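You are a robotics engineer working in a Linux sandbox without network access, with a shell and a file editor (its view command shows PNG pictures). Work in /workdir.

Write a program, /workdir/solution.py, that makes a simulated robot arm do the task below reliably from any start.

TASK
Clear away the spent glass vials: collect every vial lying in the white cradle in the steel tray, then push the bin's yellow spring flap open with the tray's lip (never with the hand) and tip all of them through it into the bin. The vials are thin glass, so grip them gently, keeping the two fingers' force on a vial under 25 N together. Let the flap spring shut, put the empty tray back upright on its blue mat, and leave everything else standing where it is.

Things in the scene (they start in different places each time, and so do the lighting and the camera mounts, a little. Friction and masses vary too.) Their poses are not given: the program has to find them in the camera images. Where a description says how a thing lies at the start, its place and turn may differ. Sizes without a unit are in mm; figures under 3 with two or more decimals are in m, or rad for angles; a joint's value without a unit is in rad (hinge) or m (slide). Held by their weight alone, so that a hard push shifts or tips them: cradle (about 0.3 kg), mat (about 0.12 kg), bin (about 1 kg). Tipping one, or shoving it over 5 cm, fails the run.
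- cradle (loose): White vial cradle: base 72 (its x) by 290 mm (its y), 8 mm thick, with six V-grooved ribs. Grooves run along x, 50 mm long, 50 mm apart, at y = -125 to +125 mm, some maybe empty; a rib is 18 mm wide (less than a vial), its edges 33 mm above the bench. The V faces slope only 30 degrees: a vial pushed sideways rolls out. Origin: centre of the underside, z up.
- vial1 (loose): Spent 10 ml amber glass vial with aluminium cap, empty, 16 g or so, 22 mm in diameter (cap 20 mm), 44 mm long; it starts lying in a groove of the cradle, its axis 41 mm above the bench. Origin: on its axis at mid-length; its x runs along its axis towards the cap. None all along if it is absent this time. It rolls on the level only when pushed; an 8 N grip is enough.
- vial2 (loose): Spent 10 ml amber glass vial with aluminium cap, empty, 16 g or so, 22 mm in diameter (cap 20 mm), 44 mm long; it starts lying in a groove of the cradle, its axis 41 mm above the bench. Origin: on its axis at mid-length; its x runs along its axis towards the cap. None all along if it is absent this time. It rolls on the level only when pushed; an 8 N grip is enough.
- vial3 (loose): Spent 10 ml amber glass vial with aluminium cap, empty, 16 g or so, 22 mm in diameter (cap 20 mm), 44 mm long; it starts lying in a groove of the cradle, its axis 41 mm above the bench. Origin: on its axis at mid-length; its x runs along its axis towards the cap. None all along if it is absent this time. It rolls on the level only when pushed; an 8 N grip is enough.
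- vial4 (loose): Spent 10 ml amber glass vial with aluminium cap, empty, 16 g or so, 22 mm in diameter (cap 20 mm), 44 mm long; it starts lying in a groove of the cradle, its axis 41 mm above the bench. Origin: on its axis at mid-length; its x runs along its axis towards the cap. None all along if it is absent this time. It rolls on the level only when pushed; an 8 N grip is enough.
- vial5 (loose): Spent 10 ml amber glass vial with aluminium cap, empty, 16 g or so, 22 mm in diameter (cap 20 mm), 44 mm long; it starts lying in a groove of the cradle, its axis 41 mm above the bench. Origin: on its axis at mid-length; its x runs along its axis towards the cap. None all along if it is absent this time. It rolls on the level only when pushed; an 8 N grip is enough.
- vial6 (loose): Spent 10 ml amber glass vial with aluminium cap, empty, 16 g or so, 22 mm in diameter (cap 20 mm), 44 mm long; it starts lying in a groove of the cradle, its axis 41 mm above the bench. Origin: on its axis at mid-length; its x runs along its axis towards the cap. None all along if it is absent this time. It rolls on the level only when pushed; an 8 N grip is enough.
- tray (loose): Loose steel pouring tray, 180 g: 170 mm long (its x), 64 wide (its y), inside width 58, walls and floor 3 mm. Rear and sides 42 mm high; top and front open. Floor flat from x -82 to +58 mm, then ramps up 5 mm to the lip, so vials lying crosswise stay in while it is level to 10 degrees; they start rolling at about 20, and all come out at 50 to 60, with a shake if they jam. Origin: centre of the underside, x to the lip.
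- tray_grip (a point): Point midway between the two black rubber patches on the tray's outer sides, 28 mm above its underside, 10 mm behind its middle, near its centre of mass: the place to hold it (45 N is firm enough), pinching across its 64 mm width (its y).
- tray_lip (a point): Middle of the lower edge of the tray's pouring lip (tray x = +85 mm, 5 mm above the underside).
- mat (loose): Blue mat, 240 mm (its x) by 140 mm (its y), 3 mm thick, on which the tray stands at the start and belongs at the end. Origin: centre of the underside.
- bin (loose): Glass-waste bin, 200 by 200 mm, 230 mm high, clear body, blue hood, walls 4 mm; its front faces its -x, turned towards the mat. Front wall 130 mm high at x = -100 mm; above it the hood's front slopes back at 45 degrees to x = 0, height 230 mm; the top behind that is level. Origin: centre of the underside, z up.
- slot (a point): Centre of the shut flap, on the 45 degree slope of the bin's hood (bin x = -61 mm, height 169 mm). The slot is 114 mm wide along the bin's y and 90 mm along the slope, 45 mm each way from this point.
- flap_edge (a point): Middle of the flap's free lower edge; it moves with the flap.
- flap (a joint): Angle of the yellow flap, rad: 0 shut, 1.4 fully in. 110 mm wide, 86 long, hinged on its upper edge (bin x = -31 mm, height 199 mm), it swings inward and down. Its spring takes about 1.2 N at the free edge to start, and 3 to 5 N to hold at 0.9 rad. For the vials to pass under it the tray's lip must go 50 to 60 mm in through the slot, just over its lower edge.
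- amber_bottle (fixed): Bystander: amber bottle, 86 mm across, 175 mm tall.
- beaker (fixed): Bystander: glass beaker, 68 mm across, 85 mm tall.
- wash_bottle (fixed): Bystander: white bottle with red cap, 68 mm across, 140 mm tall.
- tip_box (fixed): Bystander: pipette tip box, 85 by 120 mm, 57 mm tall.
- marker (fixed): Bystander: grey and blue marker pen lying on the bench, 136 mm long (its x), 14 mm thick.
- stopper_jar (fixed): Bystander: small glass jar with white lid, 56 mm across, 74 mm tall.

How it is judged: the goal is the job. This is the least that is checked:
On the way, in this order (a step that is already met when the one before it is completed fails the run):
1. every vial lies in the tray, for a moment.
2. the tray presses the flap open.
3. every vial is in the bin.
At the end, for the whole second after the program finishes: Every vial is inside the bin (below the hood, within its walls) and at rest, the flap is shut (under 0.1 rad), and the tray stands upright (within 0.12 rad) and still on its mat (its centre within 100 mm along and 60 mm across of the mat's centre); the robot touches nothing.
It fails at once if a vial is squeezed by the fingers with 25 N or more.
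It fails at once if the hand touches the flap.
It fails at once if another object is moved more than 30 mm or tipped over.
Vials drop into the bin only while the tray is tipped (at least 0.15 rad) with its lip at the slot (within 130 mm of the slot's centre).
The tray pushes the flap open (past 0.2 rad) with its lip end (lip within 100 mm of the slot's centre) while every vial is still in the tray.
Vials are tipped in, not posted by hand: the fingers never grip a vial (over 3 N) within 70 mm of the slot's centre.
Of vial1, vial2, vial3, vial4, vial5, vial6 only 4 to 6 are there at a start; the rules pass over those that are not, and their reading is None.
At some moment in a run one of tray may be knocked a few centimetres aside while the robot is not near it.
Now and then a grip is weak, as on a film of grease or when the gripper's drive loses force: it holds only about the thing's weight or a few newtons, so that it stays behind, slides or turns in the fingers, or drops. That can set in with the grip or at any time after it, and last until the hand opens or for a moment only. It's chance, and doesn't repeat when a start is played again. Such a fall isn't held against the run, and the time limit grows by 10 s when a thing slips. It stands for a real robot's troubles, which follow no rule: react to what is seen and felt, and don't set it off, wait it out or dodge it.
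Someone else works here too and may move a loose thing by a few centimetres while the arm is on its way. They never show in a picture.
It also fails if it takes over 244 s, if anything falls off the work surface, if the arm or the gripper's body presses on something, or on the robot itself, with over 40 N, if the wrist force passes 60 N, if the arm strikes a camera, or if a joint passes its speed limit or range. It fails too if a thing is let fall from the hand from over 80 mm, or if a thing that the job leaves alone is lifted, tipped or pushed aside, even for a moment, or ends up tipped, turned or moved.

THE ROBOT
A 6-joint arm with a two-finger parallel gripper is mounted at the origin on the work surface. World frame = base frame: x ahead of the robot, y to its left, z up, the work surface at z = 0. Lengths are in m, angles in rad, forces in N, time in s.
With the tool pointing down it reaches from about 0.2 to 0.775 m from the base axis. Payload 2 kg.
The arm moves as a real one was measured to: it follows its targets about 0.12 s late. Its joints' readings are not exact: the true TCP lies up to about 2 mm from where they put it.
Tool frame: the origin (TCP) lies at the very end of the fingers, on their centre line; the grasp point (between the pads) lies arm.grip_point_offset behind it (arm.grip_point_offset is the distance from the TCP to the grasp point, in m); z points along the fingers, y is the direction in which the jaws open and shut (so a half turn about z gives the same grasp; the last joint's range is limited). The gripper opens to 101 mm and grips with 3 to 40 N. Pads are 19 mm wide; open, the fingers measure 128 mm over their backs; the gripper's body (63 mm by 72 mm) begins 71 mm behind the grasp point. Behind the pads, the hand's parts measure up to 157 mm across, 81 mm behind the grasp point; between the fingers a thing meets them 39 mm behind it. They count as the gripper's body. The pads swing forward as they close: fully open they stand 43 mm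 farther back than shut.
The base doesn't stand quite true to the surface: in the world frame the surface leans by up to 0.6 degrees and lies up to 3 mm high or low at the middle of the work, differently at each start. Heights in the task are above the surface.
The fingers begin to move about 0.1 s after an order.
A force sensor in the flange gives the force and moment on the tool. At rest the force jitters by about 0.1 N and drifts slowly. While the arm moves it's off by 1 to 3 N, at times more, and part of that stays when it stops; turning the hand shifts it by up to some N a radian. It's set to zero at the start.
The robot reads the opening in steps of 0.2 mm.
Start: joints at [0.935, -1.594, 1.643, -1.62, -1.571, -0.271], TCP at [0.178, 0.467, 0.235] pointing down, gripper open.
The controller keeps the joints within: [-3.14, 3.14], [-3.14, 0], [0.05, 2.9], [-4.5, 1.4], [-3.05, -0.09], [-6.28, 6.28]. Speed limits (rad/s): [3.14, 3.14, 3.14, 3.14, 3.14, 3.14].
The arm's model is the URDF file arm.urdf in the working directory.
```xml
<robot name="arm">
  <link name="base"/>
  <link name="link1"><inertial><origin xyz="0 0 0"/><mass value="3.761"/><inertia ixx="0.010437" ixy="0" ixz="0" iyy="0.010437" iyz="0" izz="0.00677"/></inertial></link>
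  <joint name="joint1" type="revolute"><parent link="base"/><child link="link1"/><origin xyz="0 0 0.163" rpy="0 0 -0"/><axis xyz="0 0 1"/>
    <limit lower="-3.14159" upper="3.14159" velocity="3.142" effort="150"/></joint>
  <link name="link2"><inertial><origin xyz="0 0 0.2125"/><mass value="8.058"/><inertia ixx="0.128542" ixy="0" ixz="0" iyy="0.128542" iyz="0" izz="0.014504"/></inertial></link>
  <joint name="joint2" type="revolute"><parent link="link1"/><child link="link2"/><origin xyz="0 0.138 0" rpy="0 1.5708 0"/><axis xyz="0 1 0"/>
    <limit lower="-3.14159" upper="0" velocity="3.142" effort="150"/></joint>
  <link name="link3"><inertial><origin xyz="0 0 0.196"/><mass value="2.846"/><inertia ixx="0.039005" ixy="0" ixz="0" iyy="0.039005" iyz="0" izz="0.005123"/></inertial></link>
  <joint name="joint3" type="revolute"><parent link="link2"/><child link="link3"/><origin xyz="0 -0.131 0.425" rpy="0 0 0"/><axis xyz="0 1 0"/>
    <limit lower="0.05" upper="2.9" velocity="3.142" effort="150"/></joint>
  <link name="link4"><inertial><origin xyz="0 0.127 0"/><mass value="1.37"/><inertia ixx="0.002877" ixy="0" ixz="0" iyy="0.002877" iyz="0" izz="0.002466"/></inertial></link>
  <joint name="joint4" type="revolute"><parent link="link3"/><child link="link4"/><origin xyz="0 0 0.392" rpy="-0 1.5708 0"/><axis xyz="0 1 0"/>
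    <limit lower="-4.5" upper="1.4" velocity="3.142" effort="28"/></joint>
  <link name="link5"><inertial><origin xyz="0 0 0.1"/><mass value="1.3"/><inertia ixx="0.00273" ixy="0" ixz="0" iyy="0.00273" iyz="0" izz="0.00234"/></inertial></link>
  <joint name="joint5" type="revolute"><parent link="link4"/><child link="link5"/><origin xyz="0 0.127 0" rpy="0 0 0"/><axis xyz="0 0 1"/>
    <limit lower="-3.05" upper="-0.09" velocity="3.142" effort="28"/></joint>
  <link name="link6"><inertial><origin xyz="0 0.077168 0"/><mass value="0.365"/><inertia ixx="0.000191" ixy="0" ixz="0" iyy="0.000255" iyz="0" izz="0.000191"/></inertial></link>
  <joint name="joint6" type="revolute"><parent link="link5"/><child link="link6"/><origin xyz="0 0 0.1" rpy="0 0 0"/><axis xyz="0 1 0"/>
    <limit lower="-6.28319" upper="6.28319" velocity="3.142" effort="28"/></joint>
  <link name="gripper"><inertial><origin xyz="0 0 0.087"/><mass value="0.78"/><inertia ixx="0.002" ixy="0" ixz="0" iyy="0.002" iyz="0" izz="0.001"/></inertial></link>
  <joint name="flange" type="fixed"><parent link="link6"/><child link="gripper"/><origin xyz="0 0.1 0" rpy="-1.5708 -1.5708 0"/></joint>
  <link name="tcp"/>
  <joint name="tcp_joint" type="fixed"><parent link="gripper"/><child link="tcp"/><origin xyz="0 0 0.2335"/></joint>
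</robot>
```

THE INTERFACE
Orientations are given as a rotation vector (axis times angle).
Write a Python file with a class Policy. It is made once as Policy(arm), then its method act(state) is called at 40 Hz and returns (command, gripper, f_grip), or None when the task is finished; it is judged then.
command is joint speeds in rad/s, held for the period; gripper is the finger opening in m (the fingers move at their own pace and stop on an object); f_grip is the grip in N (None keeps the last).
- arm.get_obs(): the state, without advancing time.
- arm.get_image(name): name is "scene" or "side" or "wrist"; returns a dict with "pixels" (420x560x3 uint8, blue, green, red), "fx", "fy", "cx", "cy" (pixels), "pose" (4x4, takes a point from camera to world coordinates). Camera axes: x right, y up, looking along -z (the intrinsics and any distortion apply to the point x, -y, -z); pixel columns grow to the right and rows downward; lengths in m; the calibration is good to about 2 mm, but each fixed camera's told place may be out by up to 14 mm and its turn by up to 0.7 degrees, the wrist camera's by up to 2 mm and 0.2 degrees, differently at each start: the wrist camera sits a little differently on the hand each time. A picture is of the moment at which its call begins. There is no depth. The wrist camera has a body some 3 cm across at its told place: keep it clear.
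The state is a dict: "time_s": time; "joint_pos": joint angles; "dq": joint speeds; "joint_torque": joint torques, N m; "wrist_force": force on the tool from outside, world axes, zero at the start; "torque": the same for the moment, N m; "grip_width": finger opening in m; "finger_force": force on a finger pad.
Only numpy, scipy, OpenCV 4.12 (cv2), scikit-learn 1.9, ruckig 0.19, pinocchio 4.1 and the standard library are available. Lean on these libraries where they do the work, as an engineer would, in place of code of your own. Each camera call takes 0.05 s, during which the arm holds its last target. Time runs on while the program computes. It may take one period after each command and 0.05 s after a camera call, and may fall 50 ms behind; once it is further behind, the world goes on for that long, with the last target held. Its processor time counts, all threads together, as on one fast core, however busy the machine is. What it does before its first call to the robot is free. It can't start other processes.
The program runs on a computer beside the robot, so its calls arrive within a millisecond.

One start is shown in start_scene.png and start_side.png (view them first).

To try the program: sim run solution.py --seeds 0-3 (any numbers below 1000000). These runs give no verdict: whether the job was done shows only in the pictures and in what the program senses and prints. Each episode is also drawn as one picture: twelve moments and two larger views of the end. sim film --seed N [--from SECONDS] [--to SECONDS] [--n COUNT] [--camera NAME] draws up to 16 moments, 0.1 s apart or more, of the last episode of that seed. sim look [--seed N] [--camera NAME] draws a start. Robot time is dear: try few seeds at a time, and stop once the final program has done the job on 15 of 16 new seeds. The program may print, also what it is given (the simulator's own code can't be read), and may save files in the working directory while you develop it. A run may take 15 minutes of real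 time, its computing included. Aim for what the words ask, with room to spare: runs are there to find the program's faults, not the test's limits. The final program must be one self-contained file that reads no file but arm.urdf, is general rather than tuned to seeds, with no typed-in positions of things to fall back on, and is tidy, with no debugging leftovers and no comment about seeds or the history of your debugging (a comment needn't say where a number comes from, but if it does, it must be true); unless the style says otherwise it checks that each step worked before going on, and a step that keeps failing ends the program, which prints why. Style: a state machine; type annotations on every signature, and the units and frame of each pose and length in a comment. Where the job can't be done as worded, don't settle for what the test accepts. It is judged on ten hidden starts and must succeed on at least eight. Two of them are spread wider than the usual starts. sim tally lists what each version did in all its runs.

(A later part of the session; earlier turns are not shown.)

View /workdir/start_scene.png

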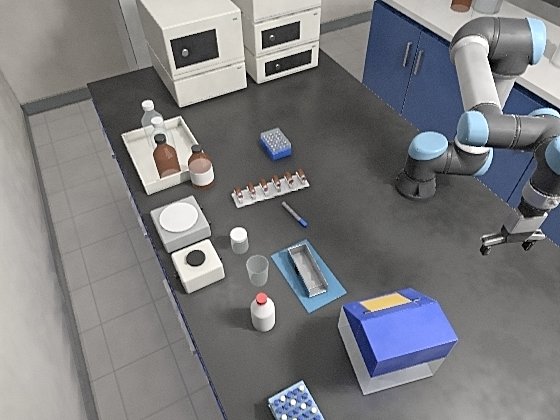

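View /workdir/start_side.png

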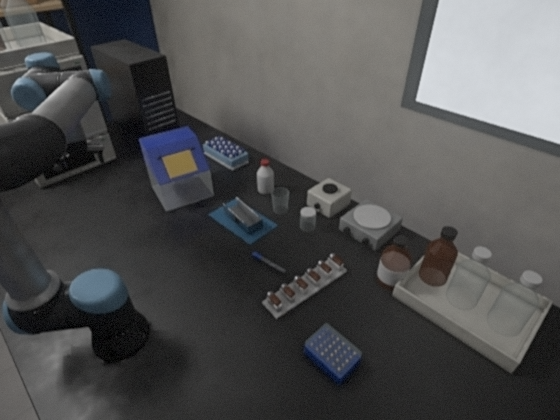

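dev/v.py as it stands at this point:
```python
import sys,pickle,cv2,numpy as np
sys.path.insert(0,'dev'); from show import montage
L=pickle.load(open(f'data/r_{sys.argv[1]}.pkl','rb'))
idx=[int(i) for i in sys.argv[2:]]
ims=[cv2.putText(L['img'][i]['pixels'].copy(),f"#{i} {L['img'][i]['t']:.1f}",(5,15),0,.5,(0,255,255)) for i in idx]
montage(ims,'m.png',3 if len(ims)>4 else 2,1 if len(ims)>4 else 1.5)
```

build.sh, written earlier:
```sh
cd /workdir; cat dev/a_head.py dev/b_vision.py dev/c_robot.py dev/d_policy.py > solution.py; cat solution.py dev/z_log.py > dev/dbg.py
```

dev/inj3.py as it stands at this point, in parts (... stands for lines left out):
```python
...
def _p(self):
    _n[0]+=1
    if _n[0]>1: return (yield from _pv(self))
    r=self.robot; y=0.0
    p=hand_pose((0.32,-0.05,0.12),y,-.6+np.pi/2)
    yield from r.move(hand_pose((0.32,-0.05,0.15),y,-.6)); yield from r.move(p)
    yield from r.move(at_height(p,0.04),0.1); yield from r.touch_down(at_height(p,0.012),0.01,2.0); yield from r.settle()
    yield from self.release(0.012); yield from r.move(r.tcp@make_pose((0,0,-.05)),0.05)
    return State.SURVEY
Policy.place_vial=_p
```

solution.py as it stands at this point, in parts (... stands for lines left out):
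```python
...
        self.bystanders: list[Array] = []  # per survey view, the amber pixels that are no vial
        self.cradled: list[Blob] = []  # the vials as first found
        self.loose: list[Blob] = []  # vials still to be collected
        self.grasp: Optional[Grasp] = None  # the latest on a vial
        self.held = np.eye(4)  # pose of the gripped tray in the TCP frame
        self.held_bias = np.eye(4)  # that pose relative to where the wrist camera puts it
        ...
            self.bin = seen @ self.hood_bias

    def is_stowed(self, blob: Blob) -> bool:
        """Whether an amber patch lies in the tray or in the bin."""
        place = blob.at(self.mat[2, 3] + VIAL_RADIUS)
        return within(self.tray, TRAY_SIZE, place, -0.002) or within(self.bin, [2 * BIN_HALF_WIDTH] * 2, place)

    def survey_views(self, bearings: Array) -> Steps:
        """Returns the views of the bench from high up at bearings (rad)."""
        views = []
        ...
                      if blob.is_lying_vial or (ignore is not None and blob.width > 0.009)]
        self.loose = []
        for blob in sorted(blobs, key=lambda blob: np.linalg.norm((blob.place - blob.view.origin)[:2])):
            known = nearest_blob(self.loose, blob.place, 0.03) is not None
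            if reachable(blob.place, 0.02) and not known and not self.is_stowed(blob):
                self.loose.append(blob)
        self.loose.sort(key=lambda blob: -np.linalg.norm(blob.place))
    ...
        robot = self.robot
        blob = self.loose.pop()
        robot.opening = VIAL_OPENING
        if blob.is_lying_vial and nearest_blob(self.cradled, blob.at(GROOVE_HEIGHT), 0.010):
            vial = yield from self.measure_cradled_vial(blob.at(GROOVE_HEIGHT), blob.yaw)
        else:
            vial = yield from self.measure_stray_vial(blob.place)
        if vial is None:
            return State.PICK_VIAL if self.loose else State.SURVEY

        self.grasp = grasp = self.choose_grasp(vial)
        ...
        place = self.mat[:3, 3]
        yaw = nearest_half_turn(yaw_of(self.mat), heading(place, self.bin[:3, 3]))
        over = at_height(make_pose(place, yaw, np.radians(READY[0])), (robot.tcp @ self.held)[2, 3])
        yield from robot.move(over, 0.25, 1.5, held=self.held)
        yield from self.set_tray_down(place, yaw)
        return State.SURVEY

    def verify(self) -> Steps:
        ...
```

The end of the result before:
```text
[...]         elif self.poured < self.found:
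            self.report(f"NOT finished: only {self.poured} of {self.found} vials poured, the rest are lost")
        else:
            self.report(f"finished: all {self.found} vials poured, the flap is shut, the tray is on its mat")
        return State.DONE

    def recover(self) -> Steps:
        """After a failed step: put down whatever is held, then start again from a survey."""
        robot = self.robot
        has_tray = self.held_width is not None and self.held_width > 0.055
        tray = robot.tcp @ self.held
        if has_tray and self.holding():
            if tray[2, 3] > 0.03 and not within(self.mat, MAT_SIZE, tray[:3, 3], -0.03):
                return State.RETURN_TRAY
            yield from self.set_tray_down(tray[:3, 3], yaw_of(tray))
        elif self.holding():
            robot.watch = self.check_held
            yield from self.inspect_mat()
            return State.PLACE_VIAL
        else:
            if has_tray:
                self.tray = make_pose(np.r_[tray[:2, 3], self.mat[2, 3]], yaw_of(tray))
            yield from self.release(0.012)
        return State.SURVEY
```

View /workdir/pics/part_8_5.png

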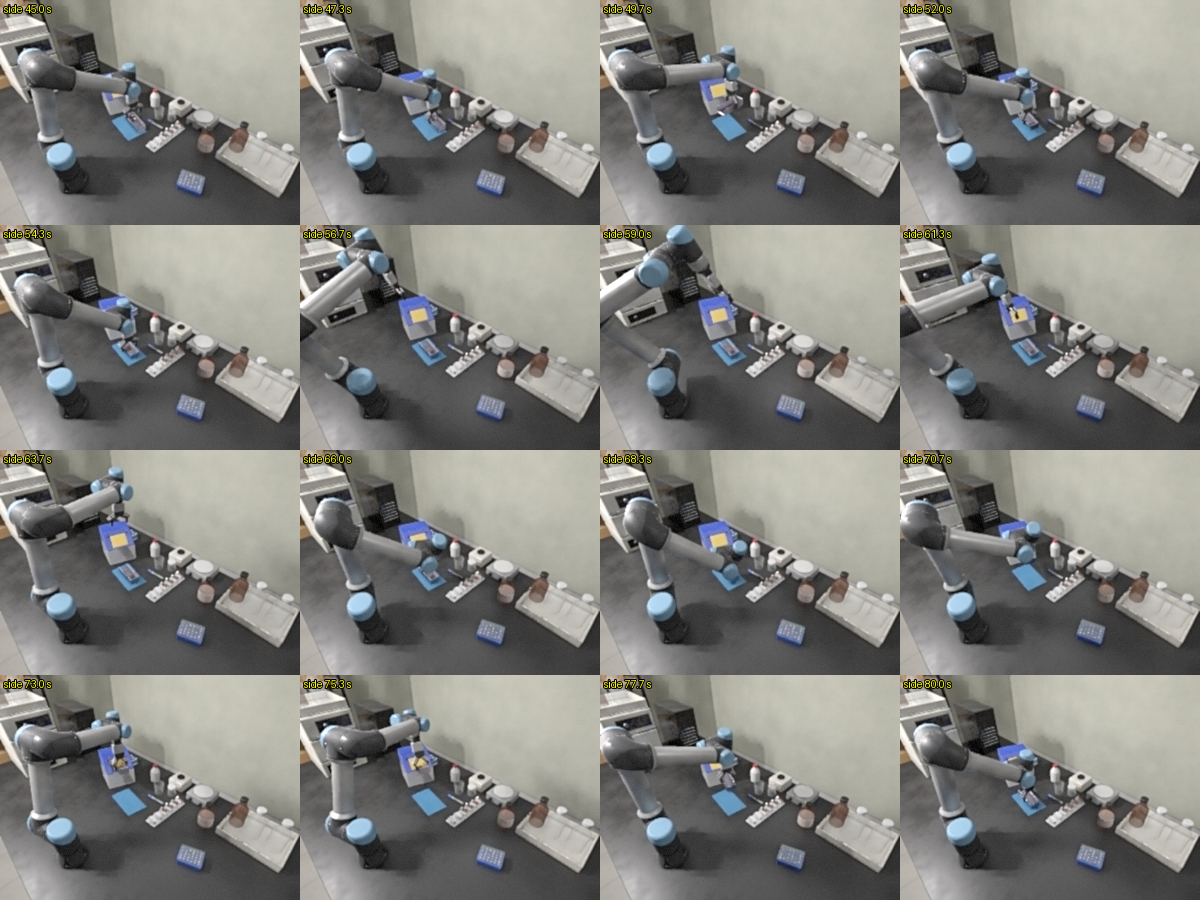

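```bash
cd /workdir && python3 - <<'E'
exec(open('dev/ed.py').read())
sub(D,"        yield from robot.move(over, 0.25, 1.5, held=self.held)\n","        yield from robot.move(over, 0.25, 1.5, held=self.held)\n        yield from self.see_held_tray()\n")
s=open('dev/inj3.py').read()
i=s.index("    r=self.robot; y=0.0"); j=s.index("    return State.SURVEY")
s=s[:i]+'''    r=self.robot; y=nearest_half_turn(yaw_of(self.tray),yaw_of(r.tcp)); c=transform(self.tray,np.array([-.05,0,.15]))
    yield from r.move(hand_pose(c,y,0.0)); self.refind_tray((yield from r.steady_look())) if False else None
    p=hand_pose(c,y,-.6+np.pi/2); yield from r.move(p)
    yield from r.move(at_height(p,0.08),0.1); yield from r.touch_down(at_height(p,0.036),0.015,3.0); yield from r.settle()
    yield from self.release(0.005); yield from r.rise(.15,.05); self.in_tray=1
    return State.PICK_VIAL
Policy.place_vial=_p
'''
open('dev/inj4.py','w').write(s)
E
sh dev/build.sh; mk(){ (cat dev/dbg.py; echo "_FEW=2; $2"; cat dev/few.py $3) > dev/dbg$1.py; }; mk e "" dev/inj4.py; sim run dev/dbge.py --seeds 10,2
```

```text
seed 10: ran (82.6 s, 0.95 s of it while the program computed)
  peaks (forces smoothed over 0.04 s; joint_speed as a share of its limit): {'wrist_N': 8.35, 'joint_speed': 0.72}; upsets: ['tray knocked at 47.9 s']
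  printed:
    [  5.8 s] 2 vials loose, 0 in the tray, 0 poured
    [ 40.0 s] 1 vials loose, 2 in the tray, 0 poured
    [ 46.0 s] 1 vials loose, 2 in the tray, 0 poured
    [ 52.0 s] 0 vials loose, 2 in the tray, 0 poured
    [ 78.9 s] 0 vials loose, 0 in the tray, 2 poured
    [ 81.0 s] finished: all 2 vials poured, the flap is shut, the tray is on its mat
    saved 2556c
seed 2: ran (87.29 s, 0.72 s of it while the program computed)
  peaks (forces smoothed over 0.04 s; joint_speed as a share of its limit): {'wrist_N': 10.87, 'joint_speed': 0.72}; upsets: ['tray knocked at 41.0 s']
  printed:
    [  5.7 s] 2 vials loose, 0 in the tray, 0 poured
    [ 41.1 s] 1 vials loose, 2 in the tray, 0 poured
    [ 46.8 s] 0 vials loose, 2 in the tray, 0 poured
    [ 64.5 s] the vials have jammed; tipping again
    [ 83.6 s] 0 vials loose, 0 in the tray, 2 poured
    [ 85.8 s] finished: all 2 vials poured, the flap is shut, the tray is on its mat
    saved 2399d
seed 2 drawn, picture: /workdir/pics/film_39_2.png
seed 10 drawn, picture: /workdir/pics/film_39_10.png
2 run
```

```bash
cd /workdir && grep -v locate_mat data/r_2556c.txt | sed -n '12,40p'; sed -n '/== open_flap/,/== survey/p' data/r_2399d.txt | awk '!/track_tray/ || !s[$2]++'; python3 dev/v.py 2556c 3 16 17 18 19 20
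```

View /workdir/m.png

View /workdir/pics/film_39_2.png

```text
29.1 #13 locate_tray [ 0.5124 -0.0952  0.0041]@91.1 1.0000
29.1 #13 tray_load 1 -0.0380 
29.1 #13 vial_offset 0.0060 
34.3 #13 == survey
40.0 #17 locate_tray [ 0.513  -0.0997  0.0042]@91.8 1.0000
40.0 #17 tray_load 2 -0.0160 
40.0 #17 !! 1 vials loose, 2 in the tray, 0 poured
40.0 #17 == pick_vial
41.0 #18 == survey
46.0 #22 locate_tray [ 0.513  -0.0998  0.004 ]@91.7 1.0000
46.0 #22 tray_load 2 -0.0160 
46.0 #22 !! 1 vials loose, 2 in the tray, 0 poured
46.0 #22 == pick_vial
47.0 #23 == survey
52.0 #27 locate_tray [ 0.5341 -0.0586  0.0042]@90.1 1.0000
52.0 #27 tray_load 2 0.0090 
52.0 #27 !! 0 vials loose, 2 in the tray, 0 poured
52.0 #27 == locate_bin
53.9 #28 locate_bin [0.5178 0.2515 0.0045]@75.3 0.7750
53.9 #29 track_hood [0.519  0.2638 0.0045]@75.5 0.8383
53.9 #29 == grasp_tray
56.0 #30 locate_tray [ 0.5354 -0.0584  0.0042]@89.9 0.9950
58.6 #31 track_tray [ 0.0012 -0.0004  0.0001] [-0.  -0.3 -0.1] 0.8655
59.4 #32 track_tray [-0.0003  0.     -0.0004] [-0.   0.3  0. ] 0.9123
59.4 #32 track_tray [-0.0003 -0.     -0.0004] [-0.   0.3  0. ] 0.9123
59.4 #32 == open_flap
61.3 #33 track_tray [-0.0003  0.     -0.0002] [0.  0.2 0. ] 0.8830
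61.3 #33 track_tray [-0.0003  0.     -0.0002] [-0.   0.3  0. ] 0.8830
61.3 #34 track_hood [0.5189 0.2639 0.0045]@75.4 0.8596
55.8 #27 == open_flap
59.6 #28 track_tray [-0.0002  0.     -0.0004] [0.  0.4 0. ] 0.9123
59.6 #29 track_hood [0.5416 0.376  0.0047]@80.6 0.8298
61.5 #30 track_tray [-0.0003  0.     -0.0003] [0.  0.3 0. ] 0.9181
61.5 #30 == pour
61.5 #31 track_hood [0.5417 0.3763 0.0047]@80.6 0.8298
63.5 #32 track_tray [-0.0005  0.     -0.0005] [0.  0.7 0. ] 0.9006
63.5 #33 track_hood [0.5423 0.3798 0.0047]@80.5 0.8043
63.5 #33 shows_vial False 
64.5 #34 track_tray [-0.      0.     -0.0001] [0.  0.3 0. ] 0.8363
64.5 #34 shows_vial True 
64.5 #34 !! the vials have jammed; tipping again
67.0 #35 track_hood [0.5431 0.3846 0.0047]@80.5 0.8128
69.5 #36 track_tray [-0.0006 -0.     -0.0003] [0. 1. 0.] 0.8713
69.5 #37 track_hood [0.5437 0.3876 0.0047]@80.1 0.7660
69.5 #37 shows_vial False 
70.4 #38 track_tray [-0.0006 -0.     -0.0004] [0.  1.1 0. ] 0.8129
70.4 #38 shows_vial False 
70.4 #38 == return_tray
73.5 #39 track_tray [-0.0002 -0.     -0.0001] [0.  0.5 0. ] 0.8713
76.8 #39 == survey
```

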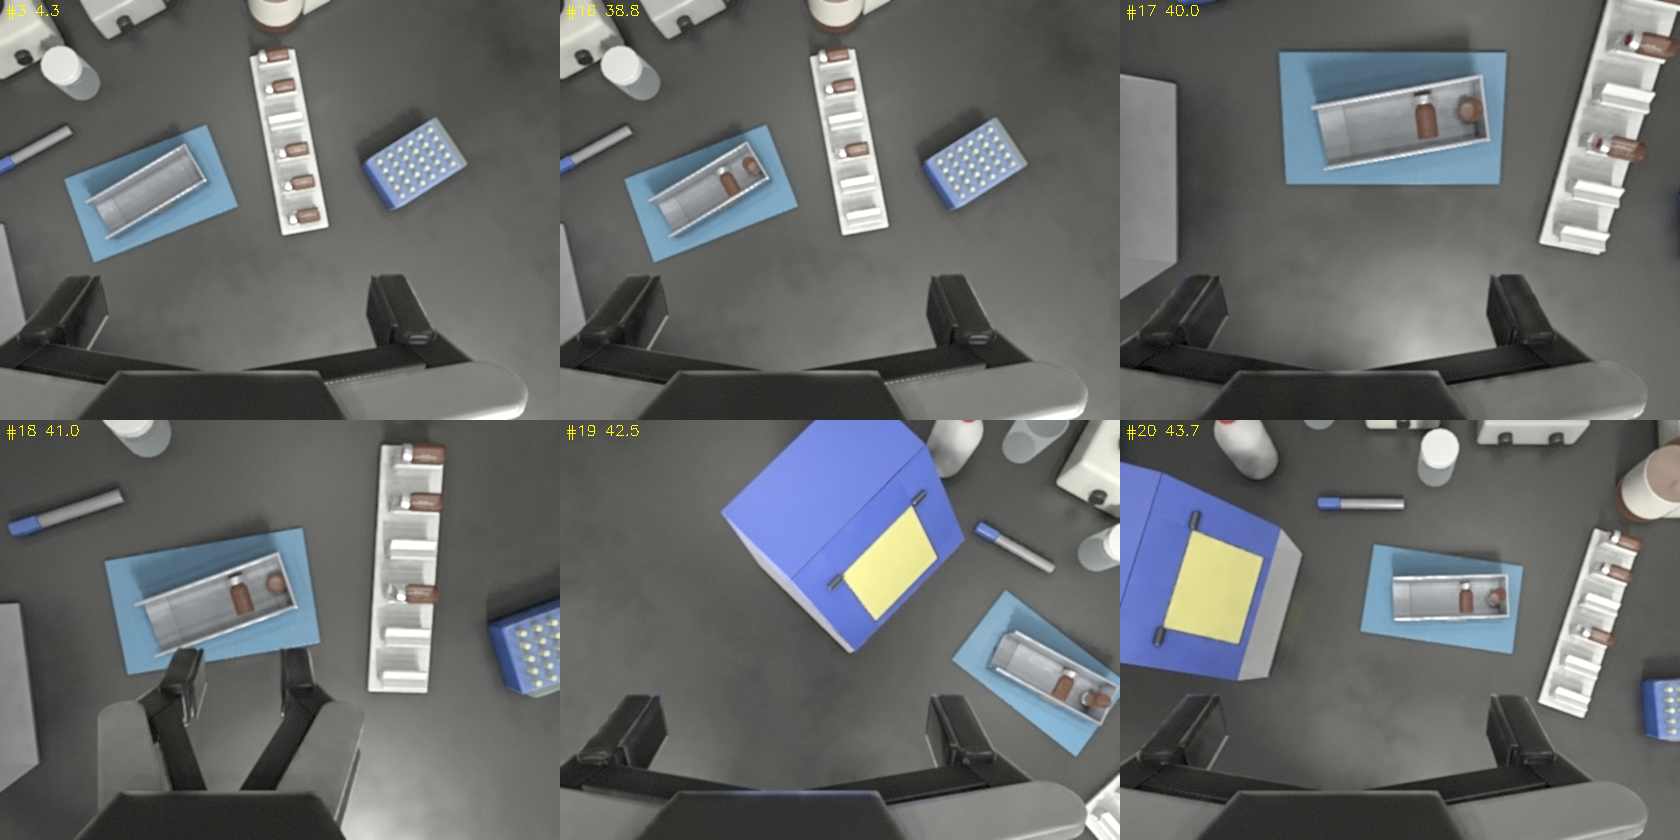

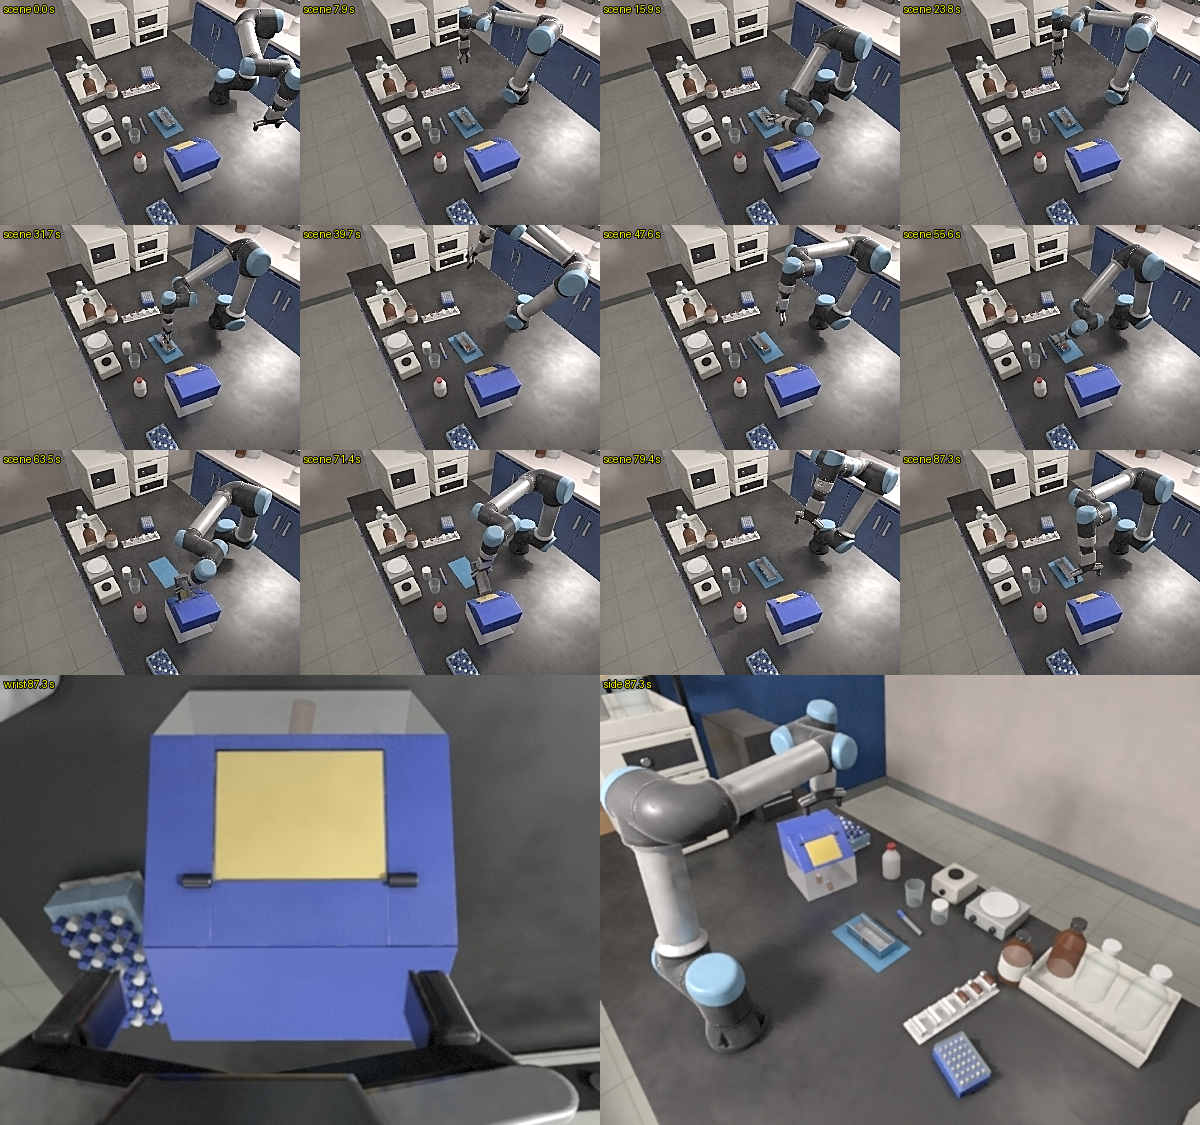

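```bash
cd /workdir && python3 - <<'E'
exec(open('dev/ed.py').read())
between(D,'        """Whether an amber patch lies in the tray or in the bin."""','    def survey_views','''        """Whether an amber patch lies, or stands, in the tray or in the bin."""
        low, high = (blob.at(self.tray[2, 3] + height) for height in (VIAL_RADIUS, TRAY_HEIGHT - VIAL_RADIUS))
        return (within(self.tray, TRAY_SIZE, low, -0.002) or within(self.tray, TRAY_SIZE, high, -0.002)
                or within(self.bin, [2 * BIN_HALF_WIDTH] * 2, low))

''')
sub(D,"            known = nearest_blob(self.loose, blob.place, 0.03) is not None\n            if reachable(blob.place, 0.02) and not known and","            known = nearest_blob(self.loose, blob.place, 0.03) or nearest_blob(self.phantoms, blob.place, 0.005)\n            if reachable(blob.place, 0.02) and not known and")
sub(D,"        self.grasp: Optional[Grasp]","        self.phantoms: list[Blob] = []  # patches that proved to be no loose vial\n        self.grasp: Optional[Grasp]")
sub(D,'''        if blob.is_lying_vial and nearest_blob(self.cradled, blob.at(GROOVE_HEIGHT), 0.010):
            vial = yield from self.measure_cradled_vial(blob.at(GROOVE_HEIGHT), blob.yaw)
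        else:
            vial = yield from self.measure_stray_vial(blob.place)
        if vial is None:
''','''        if blob.is_lying_vial and nearest_blob(self.cradled, blob.place, 0.010):
            vial = yield from self.measure_cradled_vial(blob.place, blob.yaw)
        else:
            vial = yield from self.measure_stray_vial(blob.place)
        if vial is None:
            if not blob.is_lying_vial:
                self.phantoms.append(blob)
''')
E
sh dev/build.sh; sed -n '/^# ---.* policy/,$p' solution.py | head -c 29500
```

```text
# ------------------------------------------------------------------ policy

class State(Enum):
    SURVEY = auto()
    PICK_VIAL = auto()
    PLACE_VIAL = auto()
    LOCATE_BIN = auto()
    GRASP_TRAY = auto()
    OPEN_FLAP = auto()
    POUR = auto()
    RETURN_TRAY = auto()
    VERIFY = auto()
    RECOVER = auto()
    DONE = auto()


MAX_FAILURES = 6  # of any one state
MAX_SURVEYS = 14
MAX_SEARCHES = 2
SURVEY_BEARINGS = np.radians((30, 0, -30))  # about the base axis
SEARCH_BEARINGS = np.radians((-65, 65))  # added when a vial is missing
SURVEY_POSE = hand_pose((0.42, 0.0, 0.45), 0.0, -0.49)  # TCP at bearing 0, camera looking down
CLEAR_HEIGHT = 0.27  # m, TCP height that clears the bin and all bystanders
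CARRY_HEIGHT = 0.15  # m, height at which a carried thing clears the bystanders near the mat

# Lip positions at the slot: tilt (degrees), depth past the sill and gap above it (m, tray axes).
# Tipped, the tray's underside holds the light bin against the flap's push, so the gap is small.
# The sweep is brisk: vials that wait at a half-open flap climb it and jam.
READY = (-6.0, -0.030, 0.006)
PRESS = (-6.0, 0.035, 0.003)
POUR_SWEEP = (PRESS, (20.0, 0.030, 0.002), (41.0, 0.060, 0.002), (52.0, 0.060, 0.003))
POUR_TIME = 0.6  # s at cruising speed
SHALLOW = 0.018  # m, depth at which the tray can tip back while the flap still closes off its lip

# Planes in the tray frame on which a vial left behind shows: along the floor, and across the lip.
TRAY_BED = make_pose((0.0, 0.0, TRAY_WALL + VIAL_RADIUS))
TRAY_MOUTH = make_pose((0.080, 0.0, 0.030), pitch=np.pi / 2)


@dataclass
class Vial:
    """A vial as measured for gripping."""

    place: Array  # m, world: the point on its axis to grip
    yaw: float = 0.0  # rad, of its axis if it lies, up to a half turn
    upright: bool = False
    stray: bool = False  # not in a groove of the cradle
    clutter: Array = field(default_factory=lambda: np.zeros((0, 3)))  # m, world: outlines of things near a stray


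@dataclass
class Grasp:
    """A way to grip a vial."""

    pose: Array  # TCP, world
    width: float  # m, of the vial between the fingers
    opening: float  # m, for the approach
    slope: float  # rad, lean of the hand at which the held vial lies level
    cramped: bool  # the hand passes close to something


def lip_at_slot(tilt_degrees: float, depth: float, gap: float) -> Array:
    """Pose (bin frame) of the tray's lip, depth (m) past the sill and gap (m) above it."""
    return make_pose(SLOT_SILL, pitch=np.radians(tilt_degrees)) @ make_pose((depth, 0.0, gap))


def heading(start: Array, end: Array) -> float:
    """Direction (rad) from one world point (m) to another."""
    return float(np.arctan2(end[1] - start[1], end[0] - start[0]))


def inward(place: Array, yaw: float) -> Array:
    """Level unit vector (world) across an axis heading at yaw (rad) through a place (m), towards the robot."""
    across = make_pose(yaw=yaw)[:3, 1]
    return -across if across @ place > 0 else across


def spots_under(points: Array, spots: Array) -> int:
    """Number of spots within the outline, seen from above, of some points (all m, world)."""
    sides = ConvexHull(points[:, :2]).equations
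    return int(np.sum(np.all(spots[:, :2] @ sides[:, :2].T + sides[:, 2] < 0.002, axis=1)))


def within(pose: Array, size: Sequence[float], point: Array, grow: float = 0.0) -> bool:
    """Whether a world point (m) lies over a thing's footprint (m), grown by grow (m)."""
    x, y, _ = transform(inverse(pose), point)
    return bool(inside(x, y, size, grow))


def required(value: Any, failure: str) -> Any:
    if value is None:
        raise StepFailed(failure)
    return value


class Policy:
    """The state machine. Each state is a generator of joint speeds that returns the next state."""

    def __init__(self, arm: Any) -> None:
        self.robot = Robot(arm)
        self.mat: Optional[Array] = None  # poses, world
        self.tray: Optional[Array] = None
        self.bin: Optional[Array] = None
        self.hood_bias = np.eye(4)  # bin pose relative to where the scene camera puts it
        self.bystanders: list[Array] = []  # per survey view, the amber pixels that are no vial
        self.cradled: list[Blob] = []  # the vials as first found
        self.loose: list[Blob] = []  # vials still to be collected
        self.phantoms: list[Blob] = []  # patches that proved to be no loose vial
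        self.grasp: Optional[Grasp] = None  # the latest on a vial
        self.held = np.eye(4)  # pose of the gripped tray in the TCP frame
        self.held_bias = np.eye(4)  # that pose relative to where the wrist camera puts it
        self.held_width: Optional[float] = None  # m, finger opening while something is held
        self.found = 0  # numbers of vials
        self.in_tray = 0
        self.poured = 0
        self.surveys = 0
        self.searches = 0
        self.grips_blocked = 0  # in a row; each moves on to the next way of gripping
        self.floor_blocked = False  # the fingers found no room in the tray for this vial
        self.failures: Counter[State] = Counter()
        self.steps = self.run()

    def act(self, state: dict[str, Any]) -> Optional[tuple[Array, float, float]]:
        self.robot.update(state)
        speeds = next(self.steps, None)
        return None if speeds is None else (speeds, self.robot.opening, self.robot.grip_force)

    def run(self) -> Steps:
        handlers = {
            State.SURVEY: self.survey, State.PICK_VIAL: self.pick_vial, State.PLACE_VIAL: self.place_vial,
            State.LOCATE_BIN: self.locate_bin, State.GRASP_TRAY: self.grasp_tray,
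            State.OPEN_FLAP: self.open_flap, State.POUR: self.pour, State.RETURN_TRAY: self.return_tray,
            State.VERIFY: self.verify, State.RECOVER: self.recover,
        }
        state = State.SURVEY
        while state is not State.DONE:
            try:
                state = yield from handlers[state]()
            except StepFailed as failure:
                self.report(f"{state.name} failed: {failure}")
                self.failures[state] += 1
                if self.failures[state] >= MAX_FAILURES:
                    self.report(f"giving up, as {state.name} keeps failing")
                    return
                state = State.RECOVER
            self.robot.watch = None

    def report(self, text: str) -> None:
        print(f"[{self.robot.state['time_s']:5.1f} s] {text}")

    # ---- finding the things

    def support_height(self, point: Array) -> float:
        """Height (m) of the mat or the bench under a world point (m)."""
        return self.mat[2, 3] + MAT_THICKNESS * within(self.mat, MAT_SIZE, point)

    def find_mat_and_bin(self, views: Sequence[View]) -> None:
        """Rough poses of the mat and of the bin, which faces it."""
        mat, score = spot_mat(views, SURVEY_POSE[:3, 3] * (1, 1, 0), 0.5)
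        if score < 0.4:
            raise StepFailed("no mat in sight")
        for view in [self.robot.look("side"), self.robot.look("scene"), *views]:
            contour = flap_outline(view)
            if contour is not None:
                slot = view.on_plane(contour.mean(axis=0), SLOT_CENTRE[2])
                self.mat, self.bin = mat, make_pose(slot, heading(mat[:3, 3], slot)) @ make_pose(-SLOT_CENTRE)
                return
        raise StepFailed("no bin in sight")

    def find_tray(self, view: View, centre: Array, radius: float, yaws: Array) -> Optional[Array]:
        """Pose of the tray within a radius (m) of a centre (m, world), on the mat or on the bench."""
        tray = locate_tray(view, np.r_[centre[:2], self.support_height(centre)], radius, yaws)
        if tray is not None and abs(tray[2, 3] - self.support_height(tray[:3, 3])) > 0.001:
            centre = np.r_[tray[:2, 3], self.support_height(tray[:3, 3])]
            return locate_tray(view, centre, 0.005, np.array([yaw_of(tray)]))
        return tray

    def refind_tray(self, view: View) -> None:
        """Update the tray's pose, allowing for a knock."""
        yaws = yaw_of(self.tray) + np.radians(np.arange(-36, 37, 3))
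        self.tray = required(self.find_tray(view, self.tray[:3, 3], 0.06, yaws), "the tray is not where it was")

    def look_down_on(self, place: Array, yaw: float, lean: float = -0.2) -> Steps:
        """Returns a view from straight above a place (m, world), the hand clear of everything."""
        yield from self.robot.travel(self.robot.viewpoint(place, 0.46, yaw, lean, CAMERA_TILT + lean), CLEAR_HEIGHT)
        return (yield from self.robot.steady_look())

    def inspect_mat(self) -> Steps:
        """Measure the mat and the tray and count the vials in the tray."""
        view = yield from self.look_down_on(self.mat[:3, 3], nearest_half_turn(yaw_of(self.mat) + np.pi / 2, 0.0))
        mat = locate_mat(view, self.mat)
        if mat is not None or self.tray is None:
            self.mat = required(mat, "the mat's edges are not clear")
        yaws = np.radians(np.arange(0, 360, 3))
        tray = self.find_tray(view, self.mat[:3, 3], 0.09, yaws)
        if tray is None and self.tray is not None:
            view = yield from self.look_down_on(self.tray[:3, 3], 0.0)
            tray = self.find_tray(view, self.tray[:3, 3], 0.14, yaws)
        self.tray = required(tray, "no upright tray in sight")
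        self.in_tray, _ = tray_load(view, self.tray)

    def inspect_bin(self) -> Steps:
        """Measure the bin from close by and tie the scene camera's view of it to that; returns the close view."""
        robot = self.robot
        slot = transform(self.bin, SLOT_CENTRE)
        yield from robot.travel(robot.viewpoint(slot, 0.29, yaw_of(self.bin) + np.pi, 0.26, 0.2), CLEAR_HEIGHT)
        yield from robot.wait(0.3)
        view = yield from robot.steady_look()
        self.bin = required(locate_bin(view, self.bin), "no shut flap in sight")
        seen = track_hood(robot.look("scene"), self.bin)
        if seen is not None:
            self.hood_bias = inverse(seen) @ self.bin
        return view

    def follow_bin(self) -> None:
        """Update the bin's pose from the scene camera, if that can see it."""
        seen = track_hood(self.robot.look("scene"), self.bin @ inverse(self.hood_bias))
        if seen is not None:
            self.bin = seen @ self.hood_bias

    def is_stowed(self, blob: Blob) -> bool:
        """Whether an amber patch lies, or stands, in the tray or in the bin."""
        low, high = (blob.at(self.tray[2, 3] + height) for height in (VIAL_RADIUS, TRAY_HEIGHT - VIAL_RADIUS))
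        return (within(self.tray, TRAY_SIZE, low, -0.002) or within(self.tray, TRAY_SIZE, high, -0.002)
                or within(self.bin, [2 * BIN_HALF_WIDTH] * 2, low))

    def survey_views(self, bearings: Array) -> Steps:
        """Returns the views of the bench from high up at bearings (rad)."""
        views = []
        for bearing in bearings:
            yield from self.robot.travel(make_pose(yaw=bearing) @ SURVEY_POSE, CLEAR_HEIGHT)
            views.append((yield from self.robot.steady_look()))
        return views

    def list_loose_vials(self, views: Sequence[View]) -> None:
        """Where the bystanders' amber is known, any other amber; elsewhere patches shaped like a lying vial."""
        blobs = []
        for view, ignore in zip_longest(views, self.bystanders):
            blobs += [blob for blob in amber_blobs(view, GROOVE_HEIGHT, ignore)
                      if blob.is_lying_vial or (ignore is not None and blob.width > 0.009)]
        self.loose = []
        for blob in sorted(blobs, key=lambda blob: np.linalg.norm((blob.place - blob.view.origin)[:2])):
            known = nearest_blob(self.loose, blob.place, 0.03) or nearest_blob(self.phantoms, blob.place, 0.005)
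            if reachable(blob.place, 0.02) and not known and not self.is_stowed(blob):
                self.loose.append(blob)
        self.loose.sort(key=lambda blob: -np.linalg.norm(blob.place))

    def note_bystanders(self, views: Sequence[View]) -> None:
        """Remember, from the first survey, the amber that does not belong to a vial."""
        for view in views:
            mask = amber_mask(view)
            for place in (blob.place for blob in self.loose):
                radius = 0.04 * view.focal / (view.origin[2] - place[2])  # pixels
                cv2.circle(mask, tuple(int(value) for value in view.project(place)), int(radius), 0, -1)
            self.bystanders.append(cv2.dilate(mask, np.ones((11, 11))))

    # ---- measuring and gripping a vial

    def sight_vial(self, pose: Array, expected: Array, tolerance: float) -> Steps:
        """Returns the lying vial seen from a TCP pose within a tolerance (m) of a place (m, world)."""
        yield from self.robot.move(pose)
        blobs = amber_blobs((yield from self.robot.steady_look()), expected[2])
        return nearest_blob([blob for blob in blobs if blob.is_lying_vial], expected, tolerance)

    def measure_cradled_vial(self, place: Array, yaw: float) -> Steps:
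        """Returns the vial near a place (m, world), measured from two close views set apart across its axis."""
        yaw = nearest_half_turn(yaw, heading(place, self.mat[:3, 3]))
        far = yield from self.sight_vial(at_height(hand_pose(place + 0.06 * inward(place, yaw), yaw), 0.2), place, 0.045)
        if far is None:
            return None
        over = hand_pose(far.place, nearest_half_turn(far.yaw, yaw))
        near = yield from self.sight_vial(at_height(over, 0.11), far.place, 0.02)
        place = triangulate(far, required(near, "the vial has moved"))
        if abs(place[2] - self.mat[2, 3] - GROOVE_HEIGHT) > 0.012:
            self.cradled = [blob for blob in self.cradled if np.linalg.norm(blob.place - near.place) > 0.03]
            raise StepFailed("the vial does not lie in a groove")
        return Vial(place, near.yaw)

    def measure_stray_vial(self, place: Array) -> Steps:
        """Returns the vial near a place (m, world), measured from high above, with what stands around it."""
        view = yield from self.look_down_on(place, heading(np.zeros(3), place), -0.31)
        place = np.r_[place[:2], self.support_height(place) + VIAL_RADIUS]
        blobs = [blob for blob in amber_blobs(view, place[2]) if blob.width > 0.009 and not self.is_stowed(blob)]
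        blob = nearest_blob(blobs, place, 0.04)
        if blob is None:
            return None
        if blob.length < 0.030:
            vial = Vial(blob.at(place[2] + 0.025) - (0, 0, 0.010), upright=True)
        elif not blob.is_lying_vial:
            pose = vial_in_heap(blob)
            vial = Vial(pose[:3, 3], yaw_of(pose))
        else:
            aside = shifted(self.robot.tcp, 0.11 * inward(place, blob.yaw))
            far = yield from self.sight_vial(aside, blob.place, 0.025)
            rise = 0.0 if far is None else triangulate(far, blob)[2] - place[2]
            if abs(rise + VIAL_RADIUS - GROOVE_HEIGHT) < 0.008:
                return (yield from self.measure_cradled_vial(blob.at(GROOVE_HEIGHT), blob.yaw))
            vial = Vial(blob.at(place[2] + (rise if rise > 0.004 else 0.0)), blob.yaw)

        frame = make_pose(np.r_[vial.place[:2], place[2]], vial.yaw)
        spots = edge_points(view, frame, (0.09, 0.09))
        own = (2 * VIAL_RADIUS,) * 2 if vial.upright else (2 * VIAL_LENGTH - GLASS_SIZE[0], 2 * VIAL_RADIUS)
        spots = transform(frame, spots[inside(spots[:, 0], spots[:, 1], own, 0.005) == 0])
        x, y, _ = transform(inverse(self.mat), spots).T
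        vial.stray, vial.clutter = True, spots[inside(x, y, MAT_SIZE, 0.005) == inside(x, y, MAT_SIZE, -0.005)]
        return vial

    def choose_grasp(self, vial: Vial) -> Grasp:
        """The most direct grip that keeps the hand off the bin, the tray and whatever else is near."""
        across, ends = (2 * VIAL_RADIUS, VIAL_OPENING), (VIAL_LENGTH, 0.068)  # m: width and opening
        if vial.upright:
            yaw = heading(vial.place, self.mat[:3, 3])
            ways = [(yaw + turn, VIAL_LEAN, across) for turn in np.radians((0, 45, -45, 90, -90, 135, -135, 180))]
        else:
            ways = [(nearest_half_turn(vial.yaw + turn, yaw_of(self.robot.tcp)), lean, size)
                    for lean in (0.0, -VIAL_LEAN, VIAL_LEAN) for turn, size in ((0.0, across), (np.pi / 2, ends))]
        rated = []
        for yaw, lean, (width, opening) in ways if vial.stray else ways[:1]:
            bite = VIAL_BITE - 0.01 * abs(lean)
            pose = hand_pose(vial.place, yaw, lean) @ make_pose((0.0, 0.0, bite + pad_retreat(width)))
            points = transform(pose, hand_points(opening, self.robot.camera))
            tips, fingers, body = (spots_under(points[points[:, 2] < vial.place[2] + height], vial.clutter)
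                                   for height in (0.015, 0.06, 0.18))
            overlap = max(0.007 - gap_to_bin(self.bin, points), 0.003 - gap_to_tray(self.tray, points), 0.0)
            cost = (tips + 0.2 * fingers) // 50 + 1000 * overlap
            rated.append((cost, Grasp(pose, width, opening, lean - np.pi / 2 * vial.upright, body > 50 or cost > 0)))
        rated.sort(key=lambda entry: entry[0])
        return rated[self.grips_blocked % min(3, len(rated))][1]

    # ---- checks on the grip

    def holding(self) -> bool:
        return self.held_width is not None and abs(self.robot.width - self.held_width) < 0.004

    def check_held(self) -> None:
        if not self.holding():
            raise StepFailed("the thing slipped out of the fingers")

    def check_firm(self) -> None:
        self.check_held()
        if self.robot.squeeze < 0.6:
            raise StepFailed("the grip has gone weak")

    def see_held_tray(self) -> Steps:
        """Returns a view, the held tray's pose in it, and whether it has kept its seat in the fingers."""
        view = yield from self.robot.steady_look()
        self.check_held()
        hand = view.pose @ inverse(self.robot.camera)
        expected = hand @ self.held @ inverse(self.held_bias)
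        slides = (0, 2, 4)  # between the pads it can only slide in its x and z, and pitch

        def shift(pose: Array) -> float:
            """How far (m) the rear rim, the part that the camera sees best, is from its expected place."""
            rim = np.array([TRAY_REAR, 0.0, TRAY_HEIGHT])
            return float(np.linalg.norm(transform(pose, rim) - transform(expected, rim)))

        seen, support = max((track_tray(view, expected, slides, reaches) for reaches in ((2, 2), (8, 4, 2))),
                            key=lambda fit: fit[1])
        if support > 0.6 and shift(seen) < 0.002:
            return view, seen, True
        grip = make_pose(TRAY_GRIP)
        guesses = [expected @ grip @ make_pose((0.0, 0.0, sag), pitch=pitch) @ inverse(grip)
                   for sag in (0.0, -0.008) for pitch in np.radians(np.arange(-24, 25, 6))]
        seen, support = max((seen, support), *(track_tray(view, guess, slides, (8, 4, 2)) for guess in guesses),
                            key=lambda fit: fit[1])
        if support < 0.5:
            return view, expected, False
        self.held = inverse(hand) @ seen @ self.held_bias
        return view, seen, shift(seen) < 0.004

    def check_tray_seated(self) -> Steps:
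        _, _, seated = yield from self.see_held_tray()
        if not seated:
            raise StepFailed("the tray has shifted in the fingers")

    def close_on(self, width: float, force: float) -> Steps:
        """Close on a thing of a width (m) with a force (N) and check the grip."""
        yield from self.robot.settle()
        yield from self.robot.grip(width - 0.010, force)
        if abs(self.robot.width - width) > 0.004 or self.robot.squeeze < 0.6:
            raise StepFailed(f"poor grip: {self.robot.width * 1000:.0f} mm, {self.robot.squeeze:.0%} of the force")
        self.held_width = self.robot.width

    def release(self, clearance: float) -> Steps:
        """Open the fingers by a clearance (m)."""
        self.held_width, self.robot.watch = None, None
        yield from self.robot.grip(min(self.robot.width + clearance, FULL_OPENING), self.robot.grip_force)

    # ---- moving the tray

    def move_lip(self, position: Sequence[float], speed: float, guard: float = 22.0) -> Steps:
        """Take the lip straight to a position at the slot, in m/s."""
        yield from self.robot.move(self.bin @ lip_at_slot(*position), speed, 1.2, guard,
                                   self.held @ make_pose(TRAY_LIP))

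    def sweep_lip(self) -> Steps:
        """Tip the tray through the positions of the pouring sweep in one motion."""
        release = inverse(self.held @ make_pose(TRAY_LIP))
        table = np.array(POUR_SWEEP)

        def path(share: float) -> Array:
            tilt = table[0, 0] + share * (table[-1, 0] - table[0, 0])
            return self.bin @ lip_at_slot(*(np.interp(tilt, table[:, 0], column) for column in table.T)) @ release

        yield from self.robot.follow(path, POUR_TIME, 35.0)

    def tip_back(self) -> Steps:
        """Draw the tipped tray back along its length: right out if empty, else so that the vials roll back."""
        tilt = np.degrees(pin.rpy.matrixToRpy((self.robot.tcp @ self.held)[:3, :3])[1])
        if tilt > 0 and self.in_tray:
            yield from self.move_lip((tilt, SHALLOW, 0.004), 0.12, 30.0)
            yield from self.move_lip((READY[0], SHALLOW, 0.007), 0.12, 30.0)
            yield from self.robot.wait(0.8)
        elif tilt > 0:
            yield from self.move_lip((tilt, -0.020, 0.004), 0.15, 30.0)

    def set_tray_down(self, place: Array, yaw: float) -> Steps:
        """Lower the tray onto a place (m, world) until it touches, and let go."""
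        robot = self.robot
        self.tray = make_pose(np.r_[place[:2], self.support_height(place)], yaw)
        if (robot.tcp @ self.held)[2, 3] > self.tray[2, 3] + 0.04:
            yield from robot.touch_down(shifted(self.tray, (0, 0, 0.035)), 0.3, 12.0, self.held)
        robot.grip_force = SETTING_FORCE
        if not (yield from robot.touch_down(shifted(self.tray, (0, 0, 0.007)), 0.04, 8.0, self.held)):
            yield from robot.touch_down(self.tray, CREEP, 6.0, self.held)
        yield from robot.settle()
        yield from self.release(TRAY_OPENING - TRAY_SIZE[1])

    # ---- states

    def survey(self) -> Steps:
        """Look over the whole bench and decide what is left to do."""
        robot = self.robot
        yield from robot.rise(CLEAR_HEIGHT)
        self.surveys += 1
        if self.surveys > MAX_SURVEYS:
            self.report("giving up, as the job makes no headway")
            return State.DONE
        robot.opening = FULL_OPENING
        views = yield from self.survey_views(SURVEY_BEARINGS)
        if self.mat is None:
            self.find_mat_and_bin(views)
        yield from self.inspect_mat()
        self.list_loose_vials(views)
        if not self.bystanders:
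            if not self.loose:
                raise StepFailed("no vials in sight")
            self.note_bystanders(views)
            self.cradled, self.found = list(self.loose), len(self.loose)
        if not self.loose and self.in_tray + self.poured < self.found and self.searches < MAX_SEARCHES:
            self.searches += 1
            self.list_loose_vials(views + (yield from self.survey_views(SEARCH_BEARINGS)))
        self.report(f"{len(self.loose)} vials loose, {self.in_tray} in the tray, {self.poured} poured")

        on_mat = within(self.mat, MAT_SIZE, self.tray[:3, 3], -0.022)
        if self.loose:
            cramped = gap_to_bin(self.bin, transform(self.tray, rectangle(TRAY_SIZE))) < 0.04
            mat_free = not any(within(self.mat, MAT_SIZE, blob.place) for blob in self.loose)
            return State.GRASP_TRAY if cramped and mat_free and not on_mat else State.PICK_VIAL
        if self.in_tray:
            return State.LOCATE_BIN
        return State.VERIFY if on_mat else State.GRASP_TRAY

    def pick_vial(self) -> Steps:
        """Measure the next vial, grip it and lift it."""
        robot = self.robot
        blob = self.loose.pop()
        robot.opening = VIAL_OPENING
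        if blob.is_lying_vial and nearest_blob(self.cradled, blob.place, 0.010):
            vial = yield from self.measure_cradled_vial(blob.place, blob.yaw)
        else:
            vial = yield from self.measure_stray_vial(blob.place)
        if vial is None:
            if not blob.is_lying_vial:
                self.phantoms.append(blob)
            return State.PICK_VIAL if self.loose else State.SURVEY

        self.grasp = grasp = self.choose_grasp(vial)
        robot.opening = grasp.opening
        if vial.stray:
            yield from robot.travel(shifted(grasp.pose, (0, 0, 0.09 if grasp.cramped else 0.025)), CLEAR_HEIGHT)
            yield from robot.settle()
        else:
            seen = yield from self.sight_vial(shifted(grasp.pose, (0, 0, 0.035)), vial.place, 0.006)
            required(seen, "the vial has moved")
        if (yield from robot.touch_down(grasp.pose, CREEP if vial.stray else 0.035, 4.5)):
            short = robot.tcp[2, 3] - grasp.pose[2, 3]
            yield from robot.move(shifted(robot.tcp, (0, 0, 0.001 + pad_retreat(grasp.opening)
                                                      - pad_retreat(grasp.width))), 0.05)
            if short > 0.004:
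                self.grips_blocked += 1
                raise StepFailed("the fingers met something beside the vial")
        yield from self.close_on(grasp.width, VIAL_FORCE)
        self.grips_blocked, self.floor_blocked = 0, False
        robot.watch = self.check_firm
        try:
            yield from robot.move(shifted(robot.tcp, (0, 0, 0.006)), 0.03)
        except StepFailed:
            robot.watch = None
            yield from robot.touch_down(grasp.pose, CREEP, 4.5)
            yield from self.release(grasp.opening - grasp.width)
            raise
        robot.watch = self.check_held
        yield from robot.rise(CLEAR_HEIGHT if vial.stray else CARRY_HEIGHT, 0.25)
        return State.PLACE_VIAL

    def place_vial(self) -> Steps:
        """Lay the vial crosswise in the tray, rolling the earlier ones back with the finger."""
        robot, grasp = self.robot, self.grasp
        robot.watch = self.check_held
        yaw = nearest_half_turn(yaw_of(self.tray) + np.pi / 2, 0.0)
        over = at_height(hand_pose(self.tray[:3, 3], yaw) @ make_pose((-0.045, 0.0, 0.0)), CARRY_HEIGHT)
        yield from robot.travel(over, max(CARRY_HEIGHT, robot.tcp[2, 3]))
        view = yield from robot.steady_look()
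        self.refind_tray(view)
        count, front = tray_load(view, self.tray)

        by_ends = grasp.width == VIAL_LENGTH
        yaw = nearest_half_turn(yaw_of(self.tray) + np.pi / 2, yaw) + np.pi / 2 * by_ends
        lean = 0.0 if by_ends else float(np.clip(grasp.slope, -VIAL_LEAN, VIAL_LEAN))
        slope = 0.0 if by_ends else abs(grasp.slope - lean)
        middle = np.array([0.0, 0.0, -VIAL_BITE - pad_retreat(grasp.width)])  # m, of the vial, TCP frame
        if not by_ends and slope == 0:
            axis = view.pose @ inverse(robot.camera) @ make_pose(middle, pitch=lean, roll=np.pi)
            middle += make_pose(pitch=lean)[:3, 0] * vial_offset(view, axis)

        def above_floor(x: float, lift: float) -> Array:
            """TCP pose that holds the vial at x (m, tray frame), lift (m) above the floor."""
            height = np.interp(x, *TRAY_FLOOR) + VIAL_RADIUS * np.cos(slope) + VIAL_LENGTH / 2 * np.sin(slope)
            return hand_pose(transform(self.tray, np.array([x, 0.0, height + lift])), yaw, lean) @ make_pose(-middle)

        room = FINGER_THICKNESS + VIAL_RADIUS + 0.0035
        rest = min(TRAY_REAR + 2 * VIAL_RADIUS * max(count, 1) + room, TRAY_FLOOR[0][0])
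        entry = max(rest, front + room + 0.002)
        if by_ends or self.floor_blocked or entry > 0.105:
            # The fingers cannot go between the walls, so the vial is let go from the rim.
            x = float(np.clip(front + 0.014, -0.04, 0.045))
            yield from robot.move(above_floor(x, 0.050), 0.3)
            yield from robot.touch_down(above_floor(x, 0.038 if by_ends else 0.020), CREEP, 4.0)
        else:
            yield from robot.move(above_floor(entry, 0.046), 0.3)
            self.floor_blocked = True
            yield from robot.move(above_floor(entry, 0.009), 0.055, guard=5.0)
            yield from robot.touch_down(above_floor(entry, -0.001), 1.5 * CREEP, 2.5)
            lift = robot.tcp[2, 3] - above_floor(entry, 0.0)[2, 3] + 0.002
            yield from robot.move(above_floor(entry, lift), 0.05)
            yield from robot.touch_down(above_floor(rest, lift), 0.05, 6.0)
        yield from robot.settle()
        yield from self.release(0.005)
        yield from robot.rise(CARRY_HEIGHT, 0.25)
        return State.PICK_VIAL if self.loose else State.SURVEY

    def locate_bin(self) -> Steps:
        yield from self.inspect_bin()
        return State.GRASP_TRAY

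    def grasp_tray(self) -> Steps:
        """Grip the tray by its rubber patches and try the grip with a short lift."""
        robot = self.robot
        robot.opening = TRAY_OPENING
        over = robot.viewpoint(self.tray[:3, 3], 0.33, yaw_of(self.tray) + np.pi, 0.0, 0.13)
        hand = hand_points(TRAY_OPENING, robot.camera)
        if gap_to_bin(self.bin, transform(over, hand)) < 0.02:
            over = at_height(over, CLEAR_HEIGHT)
        yield from robot.travel(over, CLEAR_HEIGHT)
        self.r
```

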